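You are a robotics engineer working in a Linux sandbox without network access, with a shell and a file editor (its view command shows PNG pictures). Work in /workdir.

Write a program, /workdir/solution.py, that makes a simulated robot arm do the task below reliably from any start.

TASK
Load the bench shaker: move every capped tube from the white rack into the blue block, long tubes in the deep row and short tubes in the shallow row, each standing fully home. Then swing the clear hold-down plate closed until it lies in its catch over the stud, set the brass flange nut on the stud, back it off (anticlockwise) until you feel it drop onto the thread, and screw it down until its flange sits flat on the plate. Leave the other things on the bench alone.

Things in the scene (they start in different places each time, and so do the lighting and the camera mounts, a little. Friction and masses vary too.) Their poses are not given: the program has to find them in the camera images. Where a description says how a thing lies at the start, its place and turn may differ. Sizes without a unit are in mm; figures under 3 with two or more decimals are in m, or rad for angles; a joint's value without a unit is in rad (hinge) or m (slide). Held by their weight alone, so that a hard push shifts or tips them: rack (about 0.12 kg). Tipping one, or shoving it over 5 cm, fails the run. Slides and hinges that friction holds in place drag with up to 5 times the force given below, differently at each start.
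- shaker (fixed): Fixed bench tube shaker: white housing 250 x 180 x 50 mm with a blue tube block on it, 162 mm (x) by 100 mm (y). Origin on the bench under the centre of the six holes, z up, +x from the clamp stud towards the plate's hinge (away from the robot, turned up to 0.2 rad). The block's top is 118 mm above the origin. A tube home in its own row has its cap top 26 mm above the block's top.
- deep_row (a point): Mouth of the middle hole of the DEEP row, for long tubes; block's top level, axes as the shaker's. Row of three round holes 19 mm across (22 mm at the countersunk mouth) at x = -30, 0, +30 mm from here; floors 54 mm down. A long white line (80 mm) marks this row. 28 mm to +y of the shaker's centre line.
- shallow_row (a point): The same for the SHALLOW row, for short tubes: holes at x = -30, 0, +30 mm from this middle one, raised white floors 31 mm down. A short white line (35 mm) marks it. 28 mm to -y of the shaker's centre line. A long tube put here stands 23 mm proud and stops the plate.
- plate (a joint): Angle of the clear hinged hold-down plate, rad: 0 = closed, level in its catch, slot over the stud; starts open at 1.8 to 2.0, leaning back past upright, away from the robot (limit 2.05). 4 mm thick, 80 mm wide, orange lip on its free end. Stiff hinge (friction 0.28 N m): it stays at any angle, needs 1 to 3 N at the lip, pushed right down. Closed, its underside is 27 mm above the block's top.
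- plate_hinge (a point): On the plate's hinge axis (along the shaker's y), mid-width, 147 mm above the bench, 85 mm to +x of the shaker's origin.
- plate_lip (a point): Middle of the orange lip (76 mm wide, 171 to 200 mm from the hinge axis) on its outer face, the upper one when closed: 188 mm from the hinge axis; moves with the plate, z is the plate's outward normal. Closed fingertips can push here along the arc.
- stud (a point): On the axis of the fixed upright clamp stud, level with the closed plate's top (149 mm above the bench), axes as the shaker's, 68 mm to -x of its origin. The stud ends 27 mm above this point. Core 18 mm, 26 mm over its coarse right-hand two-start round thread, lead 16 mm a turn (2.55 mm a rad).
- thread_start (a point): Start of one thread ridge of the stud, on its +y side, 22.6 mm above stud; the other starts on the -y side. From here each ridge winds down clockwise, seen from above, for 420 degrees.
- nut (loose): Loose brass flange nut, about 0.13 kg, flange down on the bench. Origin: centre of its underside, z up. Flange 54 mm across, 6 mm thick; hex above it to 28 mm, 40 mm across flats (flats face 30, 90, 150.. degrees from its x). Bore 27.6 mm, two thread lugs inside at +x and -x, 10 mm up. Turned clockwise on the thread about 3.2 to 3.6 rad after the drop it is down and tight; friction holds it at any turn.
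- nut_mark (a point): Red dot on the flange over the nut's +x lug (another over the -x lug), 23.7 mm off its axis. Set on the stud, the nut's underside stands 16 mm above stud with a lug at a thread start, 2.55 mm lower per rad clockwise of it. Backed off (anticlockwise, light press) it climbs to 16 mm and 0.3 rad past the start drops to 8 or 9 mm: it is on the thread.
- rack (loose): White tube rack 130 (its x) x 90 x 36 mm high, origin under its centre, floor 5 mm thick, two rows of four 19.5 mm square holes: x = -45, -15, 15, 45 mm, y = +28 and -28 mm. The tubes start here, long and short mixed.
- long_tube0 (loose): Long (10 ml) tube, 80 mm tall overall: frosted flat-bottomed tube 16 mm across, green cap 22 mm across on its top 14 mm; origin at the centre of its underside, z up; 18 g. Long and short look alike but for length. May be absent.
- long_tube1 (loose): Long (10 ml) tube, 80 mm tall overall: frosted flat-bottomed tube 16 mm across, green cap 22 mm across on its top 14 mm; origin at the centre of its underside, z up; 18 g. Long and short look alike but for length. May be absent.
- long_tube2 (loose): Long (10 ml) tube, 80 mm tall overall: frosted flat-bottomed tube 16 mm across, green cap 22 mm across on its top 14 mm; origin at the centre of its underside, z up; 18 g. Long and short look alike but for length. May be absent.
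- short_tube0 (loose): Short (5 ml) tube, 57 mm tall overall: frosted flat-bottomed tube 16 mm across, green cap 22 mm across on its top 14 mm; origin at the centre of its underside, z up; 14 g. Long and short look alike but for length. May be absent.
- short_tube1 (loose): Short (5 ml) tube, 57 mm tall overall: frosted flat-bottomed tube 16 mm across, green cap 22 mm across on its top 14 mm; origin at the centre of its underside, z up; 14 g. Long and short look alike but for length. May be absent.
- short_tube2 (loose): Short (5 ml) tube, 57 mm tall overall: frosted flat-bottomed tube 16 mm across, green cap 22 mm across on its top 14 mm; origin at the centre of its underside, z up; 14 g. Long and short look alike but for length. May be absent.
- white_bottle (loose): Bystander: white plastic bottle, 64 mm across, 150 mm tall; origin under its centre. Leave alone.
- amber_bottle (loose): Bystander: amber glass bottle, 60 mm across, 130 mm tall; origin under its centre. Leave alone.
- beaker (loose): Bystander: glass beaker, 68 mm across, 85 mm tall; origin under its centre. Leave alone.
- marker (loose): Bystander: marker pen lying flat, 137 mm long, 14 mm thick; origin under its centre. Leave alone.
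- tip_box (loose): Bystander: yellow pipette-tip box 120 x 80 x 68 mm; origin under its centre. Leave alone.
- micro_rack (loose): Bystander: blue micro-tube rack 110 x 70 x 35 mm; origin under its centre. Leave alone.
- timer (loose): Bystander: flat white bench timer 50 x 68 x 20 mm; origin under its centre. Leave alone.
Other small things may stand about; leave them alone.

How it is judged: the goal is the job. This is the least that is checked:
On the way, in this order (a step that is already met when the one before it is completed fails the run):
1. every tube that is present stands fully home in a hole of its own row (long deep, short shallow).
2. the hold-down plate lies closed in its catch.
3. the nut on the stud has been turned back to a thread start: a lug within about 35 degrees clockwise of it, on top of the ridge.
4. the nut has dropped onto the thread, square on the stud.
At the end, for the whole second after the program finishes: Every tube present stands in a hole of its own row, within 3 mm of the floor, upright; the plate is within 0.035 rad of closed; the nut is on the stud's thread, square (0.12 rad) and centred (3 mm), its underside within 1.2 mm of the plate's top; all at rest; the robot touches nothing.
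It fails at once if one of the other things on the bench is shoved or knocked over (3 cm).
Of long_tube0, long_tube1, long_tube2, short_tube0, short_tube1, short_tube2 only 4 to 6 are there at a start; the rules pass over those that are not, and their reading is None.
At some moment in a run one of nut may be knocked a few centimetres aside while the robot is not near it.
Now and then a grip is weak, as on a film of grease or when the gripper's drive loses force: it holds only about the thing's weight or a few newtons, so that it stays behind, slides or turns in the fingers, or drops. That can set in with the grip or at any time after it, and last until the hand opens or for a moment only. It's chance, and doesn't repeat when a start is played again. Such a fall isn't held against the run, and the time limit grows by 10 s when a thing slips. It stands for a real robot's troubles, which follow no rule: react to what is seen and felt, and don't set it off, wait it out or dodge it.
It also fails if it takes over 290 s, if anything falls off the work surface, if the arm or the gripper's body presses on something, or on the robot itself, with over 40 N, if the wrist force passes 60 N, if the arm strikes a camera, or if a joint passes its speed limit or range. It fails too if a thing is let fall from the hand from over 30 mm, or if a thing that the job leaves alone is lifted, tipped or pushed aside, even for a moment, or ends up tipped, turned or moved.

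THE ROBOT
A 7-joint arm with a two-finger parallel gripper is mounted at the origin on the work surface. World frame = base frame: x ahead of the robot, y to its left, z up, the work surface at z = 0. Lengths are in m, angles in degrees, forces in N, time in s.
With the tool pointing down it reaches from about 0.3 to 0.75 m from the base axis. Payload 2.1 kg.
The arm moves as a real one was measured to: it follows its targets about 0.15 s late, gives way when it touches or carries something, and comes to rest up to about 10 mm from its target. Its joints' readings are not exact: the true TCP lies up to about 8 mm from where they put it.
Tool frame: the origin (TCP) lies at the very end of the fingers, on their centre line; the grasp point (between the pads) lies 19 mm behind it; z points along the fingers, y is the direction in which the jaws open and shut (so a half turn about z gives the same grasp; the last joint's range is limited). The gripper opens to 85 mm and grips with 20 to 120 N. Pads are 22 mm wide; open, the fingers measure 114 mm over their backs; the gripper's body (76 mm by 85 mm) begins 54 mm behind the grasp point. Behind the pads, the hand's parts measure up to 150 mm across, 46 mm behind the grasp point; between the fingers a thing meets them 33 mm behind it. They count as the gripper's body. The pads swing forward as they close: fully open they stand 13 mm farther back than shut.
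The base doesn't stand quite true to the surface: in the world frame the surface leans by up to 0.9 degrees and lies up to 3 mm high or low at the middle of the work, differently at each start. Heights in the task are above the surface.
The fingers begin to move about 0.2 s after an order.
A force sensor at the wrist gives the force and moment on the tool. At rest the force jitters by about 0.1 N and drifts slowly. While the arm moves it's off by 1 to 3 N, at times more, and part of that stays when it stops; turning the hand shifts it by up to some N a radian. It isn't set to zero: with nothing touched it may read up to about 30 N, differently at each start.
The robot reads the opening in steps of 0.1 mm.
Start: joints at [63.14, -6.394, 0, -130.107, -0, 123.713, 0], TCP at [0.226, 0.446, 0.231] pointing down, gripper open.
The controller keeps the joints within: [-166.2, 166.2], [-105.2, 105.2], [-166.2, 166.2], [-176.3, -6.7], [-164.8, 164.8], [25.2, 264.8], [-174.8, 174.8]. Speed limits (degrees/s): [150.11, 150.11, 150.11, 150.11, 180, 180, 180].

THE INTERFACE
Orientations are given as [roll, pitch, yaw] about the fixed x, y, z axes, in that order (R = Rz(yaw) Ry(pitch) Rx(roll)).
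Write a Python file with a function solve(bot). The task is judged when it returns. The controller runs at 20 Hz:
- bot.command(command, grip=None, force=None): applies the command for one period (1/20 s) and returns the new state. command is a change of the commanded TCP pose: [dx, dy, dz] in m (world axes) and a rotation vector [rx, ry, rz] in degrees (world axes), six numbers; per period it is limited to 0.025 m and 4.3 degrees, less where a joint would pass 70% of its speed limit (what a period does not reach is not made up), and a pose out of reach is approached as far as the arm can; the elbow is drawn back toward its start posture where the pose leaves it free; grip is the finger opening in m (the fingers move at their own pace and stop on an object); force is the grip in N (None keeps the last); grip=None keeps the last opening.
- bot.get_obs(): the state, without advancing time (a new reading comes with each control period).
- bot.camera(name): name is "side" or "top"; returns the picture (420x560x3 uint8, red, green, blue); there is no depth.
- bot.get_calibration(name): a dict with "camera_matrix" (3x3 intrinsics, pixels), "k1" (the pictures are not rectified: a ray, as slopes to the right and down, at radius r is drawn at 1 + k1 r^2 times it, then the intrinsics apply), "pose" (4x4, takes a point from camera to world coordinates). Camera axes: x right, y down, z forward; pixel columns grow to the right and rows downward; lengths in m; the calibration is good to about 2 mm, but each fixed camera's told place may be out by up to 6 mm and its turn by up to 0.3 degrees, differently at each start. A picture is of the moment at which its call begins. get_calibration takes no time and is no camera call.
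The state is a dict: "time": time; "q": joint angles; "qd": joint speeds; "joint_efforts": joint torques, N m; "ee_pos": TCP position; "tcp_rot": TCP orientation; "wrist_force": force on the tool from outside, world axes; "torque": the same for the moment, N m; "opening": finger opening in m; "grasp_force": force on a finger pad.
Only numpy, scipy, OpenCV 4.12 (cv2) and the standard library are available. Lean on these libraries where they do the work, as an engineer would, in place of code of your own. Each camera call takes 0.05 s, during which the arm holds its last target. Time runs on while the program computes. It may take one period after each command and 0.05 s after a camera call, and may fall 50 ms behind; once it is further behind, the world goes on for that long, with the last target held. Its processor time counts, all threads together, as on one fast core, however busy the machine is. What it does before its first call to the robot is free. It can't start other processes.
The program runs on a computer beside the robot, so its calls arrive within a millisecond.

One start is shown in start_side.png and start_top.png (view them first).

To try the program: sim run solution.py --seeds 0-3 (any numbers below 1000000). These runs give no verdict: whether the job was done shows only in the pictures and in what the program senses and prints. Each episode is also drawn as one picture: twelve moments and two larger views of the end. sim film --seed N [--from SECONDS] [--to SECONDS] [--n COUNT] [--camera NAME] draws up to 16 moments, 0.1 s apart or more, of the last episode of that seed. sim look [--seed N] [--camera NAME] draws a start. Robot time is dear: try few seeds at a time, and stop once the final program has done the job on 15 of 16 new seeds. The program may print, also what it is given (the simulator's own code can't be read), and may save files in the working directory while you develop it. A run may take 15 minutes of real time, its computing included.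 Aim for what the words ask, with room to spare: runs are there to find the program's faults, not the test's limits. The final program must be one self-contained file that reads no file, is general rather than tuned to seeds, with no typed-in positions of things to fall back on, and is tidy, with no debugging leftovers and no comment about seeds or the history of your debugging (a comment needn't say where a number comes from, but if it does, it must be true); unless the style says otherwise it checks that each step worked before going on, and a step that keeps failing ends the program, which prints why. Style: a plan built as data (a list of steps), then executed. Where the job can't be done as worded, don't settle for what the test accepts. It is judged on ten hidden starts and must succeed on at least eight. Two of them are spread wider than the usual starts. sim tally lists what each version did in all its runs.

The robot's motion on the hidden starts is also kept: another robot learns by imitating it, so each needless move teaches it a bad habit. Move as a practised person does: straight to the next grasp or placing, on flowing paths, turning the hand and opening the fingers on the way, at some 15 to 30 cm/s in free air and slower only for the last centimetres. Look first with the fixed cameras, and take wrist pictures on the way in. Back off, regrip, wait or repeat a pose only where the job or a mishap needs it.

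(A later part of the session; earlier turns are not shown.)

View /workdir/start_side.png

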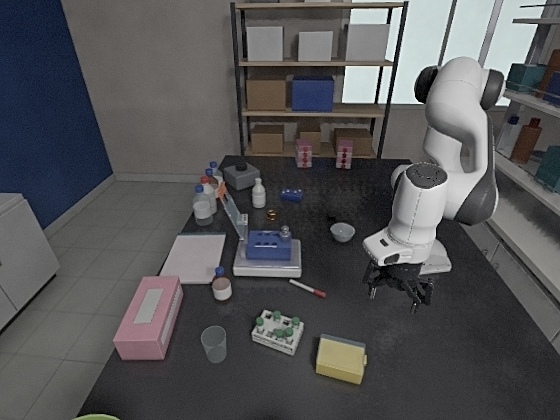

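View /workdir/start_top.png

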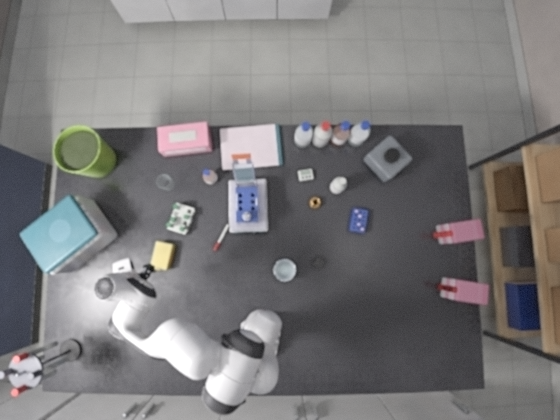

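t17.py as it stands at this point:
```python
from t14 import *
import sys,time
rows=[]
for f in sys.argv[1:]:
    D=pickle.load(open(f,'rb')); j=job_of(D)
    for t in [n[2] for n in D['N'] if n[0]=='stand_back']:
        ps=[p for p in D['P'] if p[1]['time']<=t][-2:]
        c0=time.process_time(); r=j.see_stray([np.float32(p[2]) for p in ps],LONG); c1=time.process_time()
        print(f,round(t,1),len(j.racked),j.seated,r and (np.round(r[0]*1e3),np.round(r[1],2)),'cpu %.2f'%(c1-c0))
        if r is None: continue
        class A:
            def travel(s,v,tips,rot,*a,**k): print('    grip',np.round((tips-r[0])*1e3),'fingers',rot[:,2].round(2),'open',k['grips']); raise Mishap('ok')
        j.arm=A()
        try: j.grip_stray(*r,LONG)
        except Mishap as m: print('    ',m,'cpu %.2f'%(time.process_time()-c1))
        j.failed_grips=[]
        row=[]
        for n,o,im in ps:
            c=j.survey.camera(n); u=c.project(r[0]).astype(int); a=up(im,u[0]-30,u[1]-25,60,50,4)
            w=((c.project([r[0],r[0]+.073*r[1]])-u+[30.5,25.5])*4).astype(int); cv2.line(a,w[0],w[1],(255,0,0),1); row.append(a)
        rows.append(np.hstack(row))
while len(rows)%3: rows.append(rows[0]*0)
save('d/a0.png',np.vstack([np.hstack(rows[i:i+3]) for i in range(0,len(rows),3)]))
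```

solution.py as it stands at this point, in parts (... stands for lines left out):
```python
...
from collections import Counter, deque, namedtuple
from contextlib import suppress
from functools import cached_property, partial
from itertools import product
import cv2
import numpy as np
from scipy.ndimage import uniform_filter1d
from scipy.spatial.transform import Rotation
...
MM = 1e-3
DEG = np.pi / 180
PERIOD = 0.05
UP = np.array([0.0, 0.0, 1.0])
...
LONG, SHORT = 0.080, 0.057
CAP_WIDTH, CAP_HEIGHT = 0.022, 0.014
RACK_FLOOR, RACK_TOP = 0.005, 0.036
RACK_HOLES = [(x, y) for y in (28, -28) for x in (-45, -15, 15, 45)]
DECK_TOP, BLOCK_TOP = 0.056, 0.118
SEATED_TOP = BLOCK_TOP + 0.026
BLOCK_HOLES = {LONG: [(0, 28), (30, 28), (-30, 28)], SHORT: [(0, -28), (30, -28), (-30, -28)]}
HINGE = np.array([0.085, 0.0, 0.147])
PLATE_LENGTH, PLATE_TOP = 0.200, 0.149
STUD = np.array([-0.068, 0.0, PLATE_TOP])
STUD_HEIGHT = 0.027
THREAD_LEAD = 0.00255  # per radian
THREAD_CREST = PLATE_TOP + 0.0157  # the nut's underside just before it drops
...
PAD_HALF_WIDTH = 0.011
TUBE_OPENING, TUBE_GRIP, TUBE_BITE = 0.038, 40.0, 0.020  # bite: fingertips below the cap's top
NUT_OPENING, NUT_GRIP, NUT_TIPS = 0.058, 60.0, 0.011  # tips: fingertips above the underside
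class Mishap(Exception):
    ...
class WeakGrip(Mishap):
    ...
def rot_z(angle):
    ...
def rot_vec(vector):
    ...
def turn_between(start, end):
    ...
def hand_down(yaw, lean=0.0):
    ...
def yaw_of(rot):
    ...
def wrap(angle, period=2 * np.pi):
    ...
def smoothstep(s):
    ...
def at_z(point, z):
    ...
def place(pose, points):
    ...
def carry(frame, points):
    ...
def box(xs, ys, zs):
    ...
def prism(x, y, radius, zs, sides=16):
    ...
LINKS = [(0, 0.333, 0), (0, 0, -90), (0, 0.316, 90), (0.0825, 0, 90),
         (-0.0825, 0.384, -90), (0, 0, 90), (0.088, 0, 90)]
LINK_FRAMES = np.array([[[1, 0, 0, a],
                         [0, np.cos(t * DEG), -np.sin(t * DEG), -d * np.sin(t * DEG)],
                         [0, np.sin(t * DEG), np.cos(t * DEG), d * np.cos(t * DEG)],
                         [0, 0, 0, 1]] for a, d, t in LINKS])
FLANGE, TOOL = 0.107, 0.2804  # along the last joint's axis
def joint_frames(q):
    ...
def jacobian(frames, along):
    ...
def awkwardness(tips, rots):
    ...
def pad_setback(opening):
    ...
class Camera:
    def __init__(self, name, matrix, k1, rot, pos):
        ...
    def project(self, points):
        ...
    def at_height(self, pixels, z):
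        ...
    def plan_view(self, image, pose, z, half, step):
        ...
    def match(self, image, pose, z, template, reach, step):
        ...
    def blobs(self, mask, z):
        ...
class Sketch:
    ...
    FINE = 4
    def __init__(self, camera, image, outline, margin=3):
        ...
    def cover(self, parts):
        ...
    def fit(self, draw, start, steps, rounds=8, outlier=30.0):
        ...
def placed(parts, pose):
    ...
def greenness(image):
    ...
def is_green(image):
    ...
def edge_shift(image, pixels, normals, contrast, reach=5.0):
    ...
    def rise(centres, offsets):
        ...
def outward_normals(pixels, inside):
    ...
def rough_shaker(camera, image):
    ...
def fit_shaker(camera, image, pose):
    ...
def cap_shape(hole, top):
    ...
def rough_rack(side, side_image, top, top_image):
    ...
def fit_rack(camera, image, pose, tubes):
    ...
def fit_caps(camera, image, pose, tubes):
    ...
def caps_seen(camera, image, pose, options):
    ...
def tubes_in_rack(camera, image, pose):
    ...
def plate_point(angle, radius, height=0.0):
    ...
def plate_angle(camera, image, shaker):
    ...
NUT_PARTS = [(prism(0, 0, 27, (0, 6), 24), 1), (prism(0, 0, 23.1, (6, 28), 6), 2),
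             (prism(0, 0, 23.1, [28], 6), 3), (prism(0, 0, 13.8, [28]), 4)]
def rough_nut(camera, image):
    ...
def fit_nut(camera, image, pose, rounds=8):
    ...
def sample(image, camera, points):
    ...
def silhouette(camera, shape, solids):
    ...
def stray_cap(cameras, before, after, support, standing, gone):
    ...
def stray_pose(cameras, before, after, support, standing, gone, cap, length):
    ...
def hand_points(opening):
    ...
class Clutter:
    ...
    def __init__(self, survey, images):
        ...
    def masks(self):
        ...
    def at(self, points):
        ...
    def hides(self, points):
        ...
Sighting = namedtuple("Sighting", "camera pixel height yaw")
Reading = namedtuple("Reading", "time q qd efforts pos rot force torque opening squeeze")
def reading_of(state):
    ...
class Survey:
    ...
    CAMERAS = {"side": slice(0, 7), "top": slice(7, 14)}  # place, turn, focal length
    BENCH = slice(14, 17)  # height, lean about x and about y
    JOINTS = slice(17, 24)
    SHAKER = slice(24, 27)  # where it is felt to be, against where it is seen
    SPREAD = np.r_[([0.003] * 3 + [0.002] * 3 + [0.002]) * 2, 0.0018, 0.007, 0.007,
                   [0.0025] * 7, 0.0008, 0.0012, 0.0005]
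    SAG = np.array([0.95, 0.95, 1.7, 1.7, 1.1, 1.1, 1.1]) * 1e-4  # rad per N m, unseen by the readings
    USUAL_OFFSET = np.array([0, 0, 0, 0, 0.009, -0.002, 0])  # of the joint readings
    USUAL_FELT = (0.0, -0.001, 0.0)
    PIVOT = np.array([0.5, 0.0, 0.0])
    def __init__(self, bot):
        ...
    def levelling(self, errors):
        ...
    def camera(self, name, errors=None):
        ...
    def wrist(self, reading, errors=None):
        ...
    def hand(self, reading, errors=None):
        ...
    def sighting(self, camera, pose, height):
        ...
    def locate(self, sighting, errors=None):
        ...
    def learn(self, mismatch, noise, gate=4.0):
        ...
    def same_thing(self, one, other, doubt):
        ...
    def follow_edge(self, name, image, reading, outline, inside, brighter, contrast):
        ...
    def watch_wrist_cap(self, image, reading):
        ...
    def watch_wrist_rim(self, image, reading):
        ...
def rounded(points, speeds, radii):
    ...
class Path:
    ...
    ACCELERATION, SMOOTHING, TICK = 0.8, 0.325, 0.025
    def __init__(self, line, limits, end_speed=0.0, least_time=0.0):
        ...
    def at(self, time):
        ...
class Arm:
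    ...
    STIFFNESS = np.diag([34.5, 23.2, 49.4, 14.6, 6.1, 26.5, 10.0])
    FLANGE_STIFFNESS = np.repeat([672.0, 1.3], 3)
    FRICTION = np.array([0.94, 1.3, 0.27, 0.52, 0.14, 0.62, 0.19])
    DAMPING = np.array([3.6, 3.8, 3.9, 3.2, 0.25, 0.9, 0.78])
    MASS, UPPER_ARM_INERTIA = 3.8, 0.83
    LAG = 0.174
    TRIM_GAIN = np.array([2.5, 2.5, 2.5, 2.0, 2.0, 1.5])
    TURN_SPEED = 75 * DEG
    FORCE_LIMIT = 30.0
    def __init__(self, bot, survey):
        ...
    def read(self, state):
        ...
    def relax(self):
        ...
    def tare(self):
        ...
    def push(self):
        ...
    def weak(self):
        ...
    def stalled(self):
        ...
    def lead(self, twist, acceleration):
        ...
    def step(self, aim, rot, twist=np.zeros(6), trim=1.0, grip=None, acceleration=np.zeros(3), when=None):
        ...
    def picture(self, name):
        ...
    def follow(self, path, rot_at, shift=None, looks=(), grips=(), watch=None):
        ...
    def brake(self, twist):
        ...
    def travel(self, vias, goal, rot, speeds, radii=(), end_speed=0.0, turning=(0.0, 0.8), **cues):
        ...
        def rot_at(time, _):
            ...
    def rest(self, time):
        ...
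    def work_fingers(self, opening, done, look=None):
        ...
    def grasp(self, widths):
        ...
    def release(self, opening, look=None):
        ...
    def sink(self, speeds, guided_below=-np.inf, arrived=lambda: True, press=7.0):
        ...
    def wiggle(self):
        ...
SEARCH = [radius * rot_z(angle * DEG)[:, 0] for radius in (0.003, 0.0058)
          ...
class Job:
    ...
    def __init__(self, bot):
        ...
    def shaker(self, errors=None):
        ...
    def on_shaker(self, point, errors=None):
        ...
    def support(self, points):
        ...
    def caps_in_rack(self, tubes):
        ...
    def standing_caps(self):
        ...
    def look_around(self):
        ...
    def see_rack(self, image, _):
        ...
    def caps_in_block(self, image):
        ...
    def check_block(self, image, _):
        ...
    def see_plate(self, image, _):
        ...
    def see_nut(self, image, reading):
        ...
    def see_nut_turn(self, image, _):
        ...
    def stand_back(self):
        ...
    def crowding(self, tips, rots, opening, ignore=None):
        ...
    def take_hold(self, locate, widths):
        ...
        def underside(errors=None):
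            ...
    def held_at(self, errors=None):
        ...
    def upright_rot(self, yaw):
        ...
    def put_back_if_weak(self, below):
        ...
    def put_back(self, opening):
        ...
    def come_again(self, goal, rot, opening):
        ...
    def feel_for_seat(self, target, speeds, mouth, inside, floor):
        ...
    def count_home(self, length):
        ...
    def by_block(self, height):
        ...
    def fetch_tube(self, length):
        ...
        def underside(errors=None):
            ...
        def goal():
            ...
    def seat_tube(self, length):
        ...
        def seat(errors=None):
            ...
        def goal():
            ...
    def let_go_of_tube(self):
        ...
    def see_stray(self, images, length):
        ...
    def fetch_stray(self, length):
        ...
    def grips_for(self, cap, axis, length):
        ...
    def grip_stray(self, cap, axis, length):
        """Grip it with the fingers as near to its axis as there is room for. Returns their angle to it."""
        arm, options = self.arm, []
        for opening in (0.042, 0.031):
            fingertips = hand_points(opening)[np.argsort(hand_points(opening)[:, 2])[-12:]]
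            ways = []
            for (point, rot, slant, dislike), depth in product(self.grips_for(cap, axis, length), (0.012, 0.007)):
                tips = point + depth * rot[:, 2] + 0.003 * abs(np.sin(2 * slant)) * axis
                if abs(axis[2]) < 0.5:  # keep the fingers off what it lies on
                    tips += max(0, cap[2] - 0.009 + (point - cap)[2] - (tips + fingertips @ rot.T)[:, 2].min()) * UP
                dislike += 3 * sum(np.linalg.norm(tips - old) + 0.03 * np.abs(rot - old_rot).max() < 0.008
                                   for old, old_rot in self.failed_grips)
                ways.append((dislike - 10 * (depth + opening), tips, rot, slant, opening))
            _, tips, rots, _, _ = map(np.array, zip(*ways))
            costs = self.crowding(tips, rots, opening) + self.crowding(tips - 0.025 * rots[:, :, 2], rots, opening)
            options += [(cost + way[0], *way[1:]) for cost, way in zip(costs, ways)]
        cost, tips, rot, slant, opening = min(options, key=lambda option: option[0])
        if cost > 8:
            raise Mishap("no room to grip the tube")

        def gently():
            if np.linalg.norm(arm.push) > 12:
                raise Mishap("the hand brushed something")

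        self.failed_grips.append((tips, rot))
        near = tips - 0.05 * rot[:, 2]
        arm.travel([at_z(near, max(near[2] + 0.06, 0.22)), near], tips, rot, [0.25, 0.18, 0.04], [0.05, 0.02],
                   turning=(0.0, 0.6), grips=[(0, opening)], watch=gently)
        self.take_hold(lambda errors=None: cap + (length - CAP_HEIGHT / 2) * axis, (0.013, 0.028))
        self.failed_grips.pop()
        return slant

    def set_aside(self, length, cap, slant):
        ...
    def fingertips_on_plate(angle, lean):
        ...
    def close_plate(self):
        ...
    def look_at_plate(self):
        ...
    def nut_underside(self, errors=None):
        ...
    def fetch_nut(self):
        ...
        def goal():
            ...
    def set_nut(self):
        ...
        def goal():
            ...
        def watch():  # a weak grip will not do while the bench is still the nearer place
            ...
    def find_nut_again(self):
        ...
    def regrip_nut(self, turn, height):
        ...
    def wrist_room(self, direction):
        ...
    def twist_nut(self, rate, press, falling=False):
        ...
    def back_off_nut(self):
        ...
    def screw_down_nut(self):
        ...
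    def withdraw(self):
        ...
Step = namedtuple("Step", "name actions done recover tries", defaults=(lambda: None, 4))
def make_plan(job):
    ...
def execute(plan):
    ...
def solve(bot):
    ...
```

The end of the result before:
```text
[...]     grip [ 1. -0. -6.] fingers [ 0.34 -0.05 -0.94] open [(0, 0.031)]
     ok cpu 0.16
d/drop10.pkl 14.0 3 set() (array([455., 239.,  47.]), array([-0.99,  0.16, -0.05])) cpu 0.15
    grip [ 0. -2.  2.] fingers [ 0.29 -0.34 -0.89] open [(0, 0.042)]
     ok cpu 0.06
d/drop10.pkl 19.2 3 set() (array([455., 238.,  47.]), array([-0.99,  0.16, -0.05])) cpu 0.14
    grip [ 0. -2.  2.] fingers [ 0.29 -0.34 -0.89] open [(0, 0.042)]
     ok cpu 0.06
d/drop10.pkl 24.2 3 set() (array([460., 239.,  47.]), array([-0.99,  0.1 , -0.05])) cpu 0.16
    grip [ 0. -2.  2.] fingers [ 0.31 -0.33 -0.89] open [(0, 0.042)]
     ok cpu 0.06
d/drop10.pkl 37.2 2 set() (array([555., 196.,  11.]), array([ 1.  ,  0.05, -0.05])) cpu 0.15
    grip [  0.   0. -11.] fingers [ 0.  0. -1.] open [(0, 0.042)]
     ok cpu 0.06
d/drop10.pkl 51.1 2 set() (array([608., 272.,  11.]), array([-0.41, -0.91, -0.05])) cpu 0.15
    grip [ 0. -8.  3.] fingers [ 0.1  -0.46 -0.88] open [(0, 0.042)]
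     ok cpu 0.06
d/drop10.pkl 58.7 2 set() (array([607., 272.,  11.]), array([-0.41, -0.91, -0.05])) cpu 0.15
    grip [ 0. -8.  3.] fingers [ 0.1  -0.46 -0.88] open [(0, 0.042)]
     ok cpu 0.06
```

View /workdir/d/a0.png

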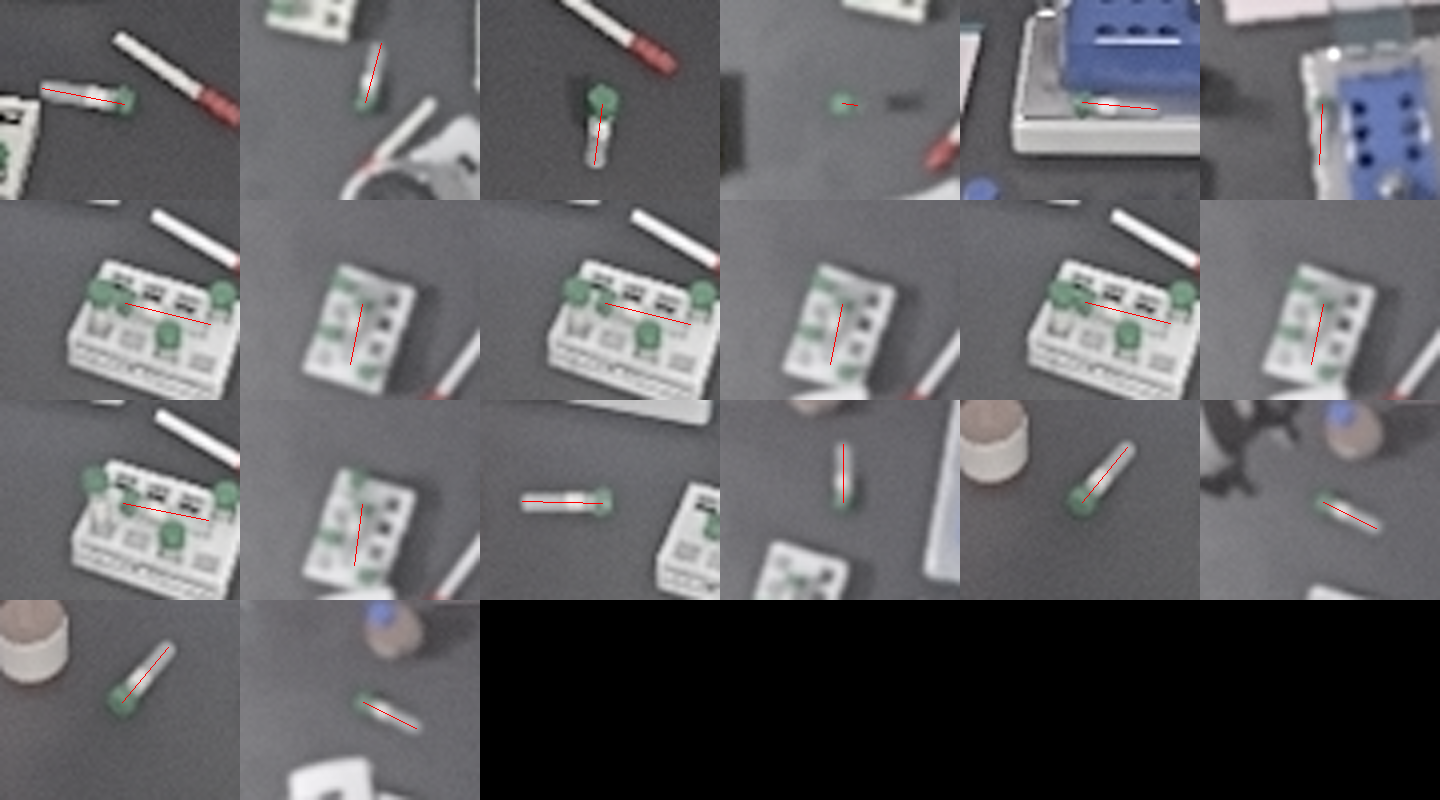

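```bash
cd /workdir && python3 - <<'E'
s=open('solution.py').read()
def rep(a,b,n=1):
    global s
    assert s.count(a)==n,(a,s.count(a)); s=s.replace(a,b)
rep("""            fingertips = hand_points(opening)[np.argsort(hand_points(opening)[:, 2])[-12:]]
""","""            fingertips = box((-11, 11), (-opening / 2 / MM - 6, opening / 2 / MM + 6), [0])
""")
rep("""                if abs(axis[2]) < 0.5:  # keep the fingers off what it lies on
                    tips += max(0, cap[2] - 0.009 + (point - cap)[2] - (tips + fingertips @ rot.T)[:, 2].min()) * UP
""","""                if abs(axis[2]) < 0.5:  # keep the fingers off what it lies on, yet reach past its axis
                    tips += max(0, cap[2] - 0.0095 - (tips + fingertips @ rot.T)[:, 2].min()) * UP
                    dislike += 1500 * max(0, 0.005 - (point - tips)[2] - PAD_HALF_WIDTH * abs(np.cos(slant)))
""")
open('solution.py','w').write(s)
E
python3 t17.py d/drop8.pkl d/drop9.pkl d/drop10.pkl | grep -v cpu\ 0.0
```

```text
d/drop8.pkl 8.9 4 set() (array([408., 219.,  11.]), array([ 0.98, -0.21, -0.05])) cpu 0.14
    grip [  0.  -0. -10.] fingers [ 0.  0. -1.] open [(0, 0.042)]
     ok cpu 0.15
d/drop8.pkl 21.9 4 set() (array([378., 321.,  73.]), array([-0., -0., -1.])) cpu 0.13
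    grip [  0.   0. -12.] fingers [ 0.  0. -1.] open [(0, 0.042)]
d/drop9.pkl 9.3 5 set() (array([624.,  67.,  61.]), array([-1.  ,  0.05,  0.05])) cpu 0.12
    grip [-52.   1.   1.] fingers [ 0.33 -0.3  -0.89] open [(0, 0.031)]
     ok cpu 0.15
d/drop10.pkl 8.2 3 set() (array([455., 239.,  47.]), array([-0.99,  0.16, -0.05])) cpu 0.13
    grip [ 1. -0. -6.] fingers [ 0.34 -0.05 -0.94] open [(0, 0.031)]
     ok cpu 0.14
d/drop10.pkl 14.0 3 set() (array([455., 239.,  47.]), array([-0.99,  0.16, -0.05])) cpu 0.12
    grip [ 1. -0. -6.] fingers [ 0.34 -0.05 -0.94] open [(0, 0.031)]
d/drop10.pkl 19.2 3 set() (array([455., 238.,  47.]), array([-0.99,  0.16, -0.05])) cpu 0.12
    grip [ 1. -0. -6.] fingers [ 0.34 -0.05 -0.94] open [(0, 0.042)]
d/drop10.pkl 24.2 3 set() (array([460., 239.,  47.]), array([-0.99,  0.1 , -0.05])) cpu 0.13
    grip [ 1. -0. -6.] fingers [ 0.34 -0.04 -0.94] open [(0, 0.042)]
d/drop10.pkl 37.2 2 set() (array([555., 196.,  11.]), array([ 1.  ,  0.05, -0.05])) cpu 0.12
    grip [  0.   0. -10.] fingers [ 0.  0. -1.] open [(0, 0.042)]
d/drop10.pkl 51.1 2 set() (array([608., 272.,  11.]), array([-0.41, -0.91, -0.05])) cpu 0.12
    grip [-12. -27.  -6.] fingers [ 0.14  0.31 -0.94] open [(0, 0.031)]
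d/drop10.pkl 58.7 2 set() (array([607., 272.,  11.]), array([-0.41, -0.91, -0.05])) cpu 0.12
    grip [-12. -27.  -6.] fingers [ 0.14  0.31 -0.94] open [(0, 0.031)]
```

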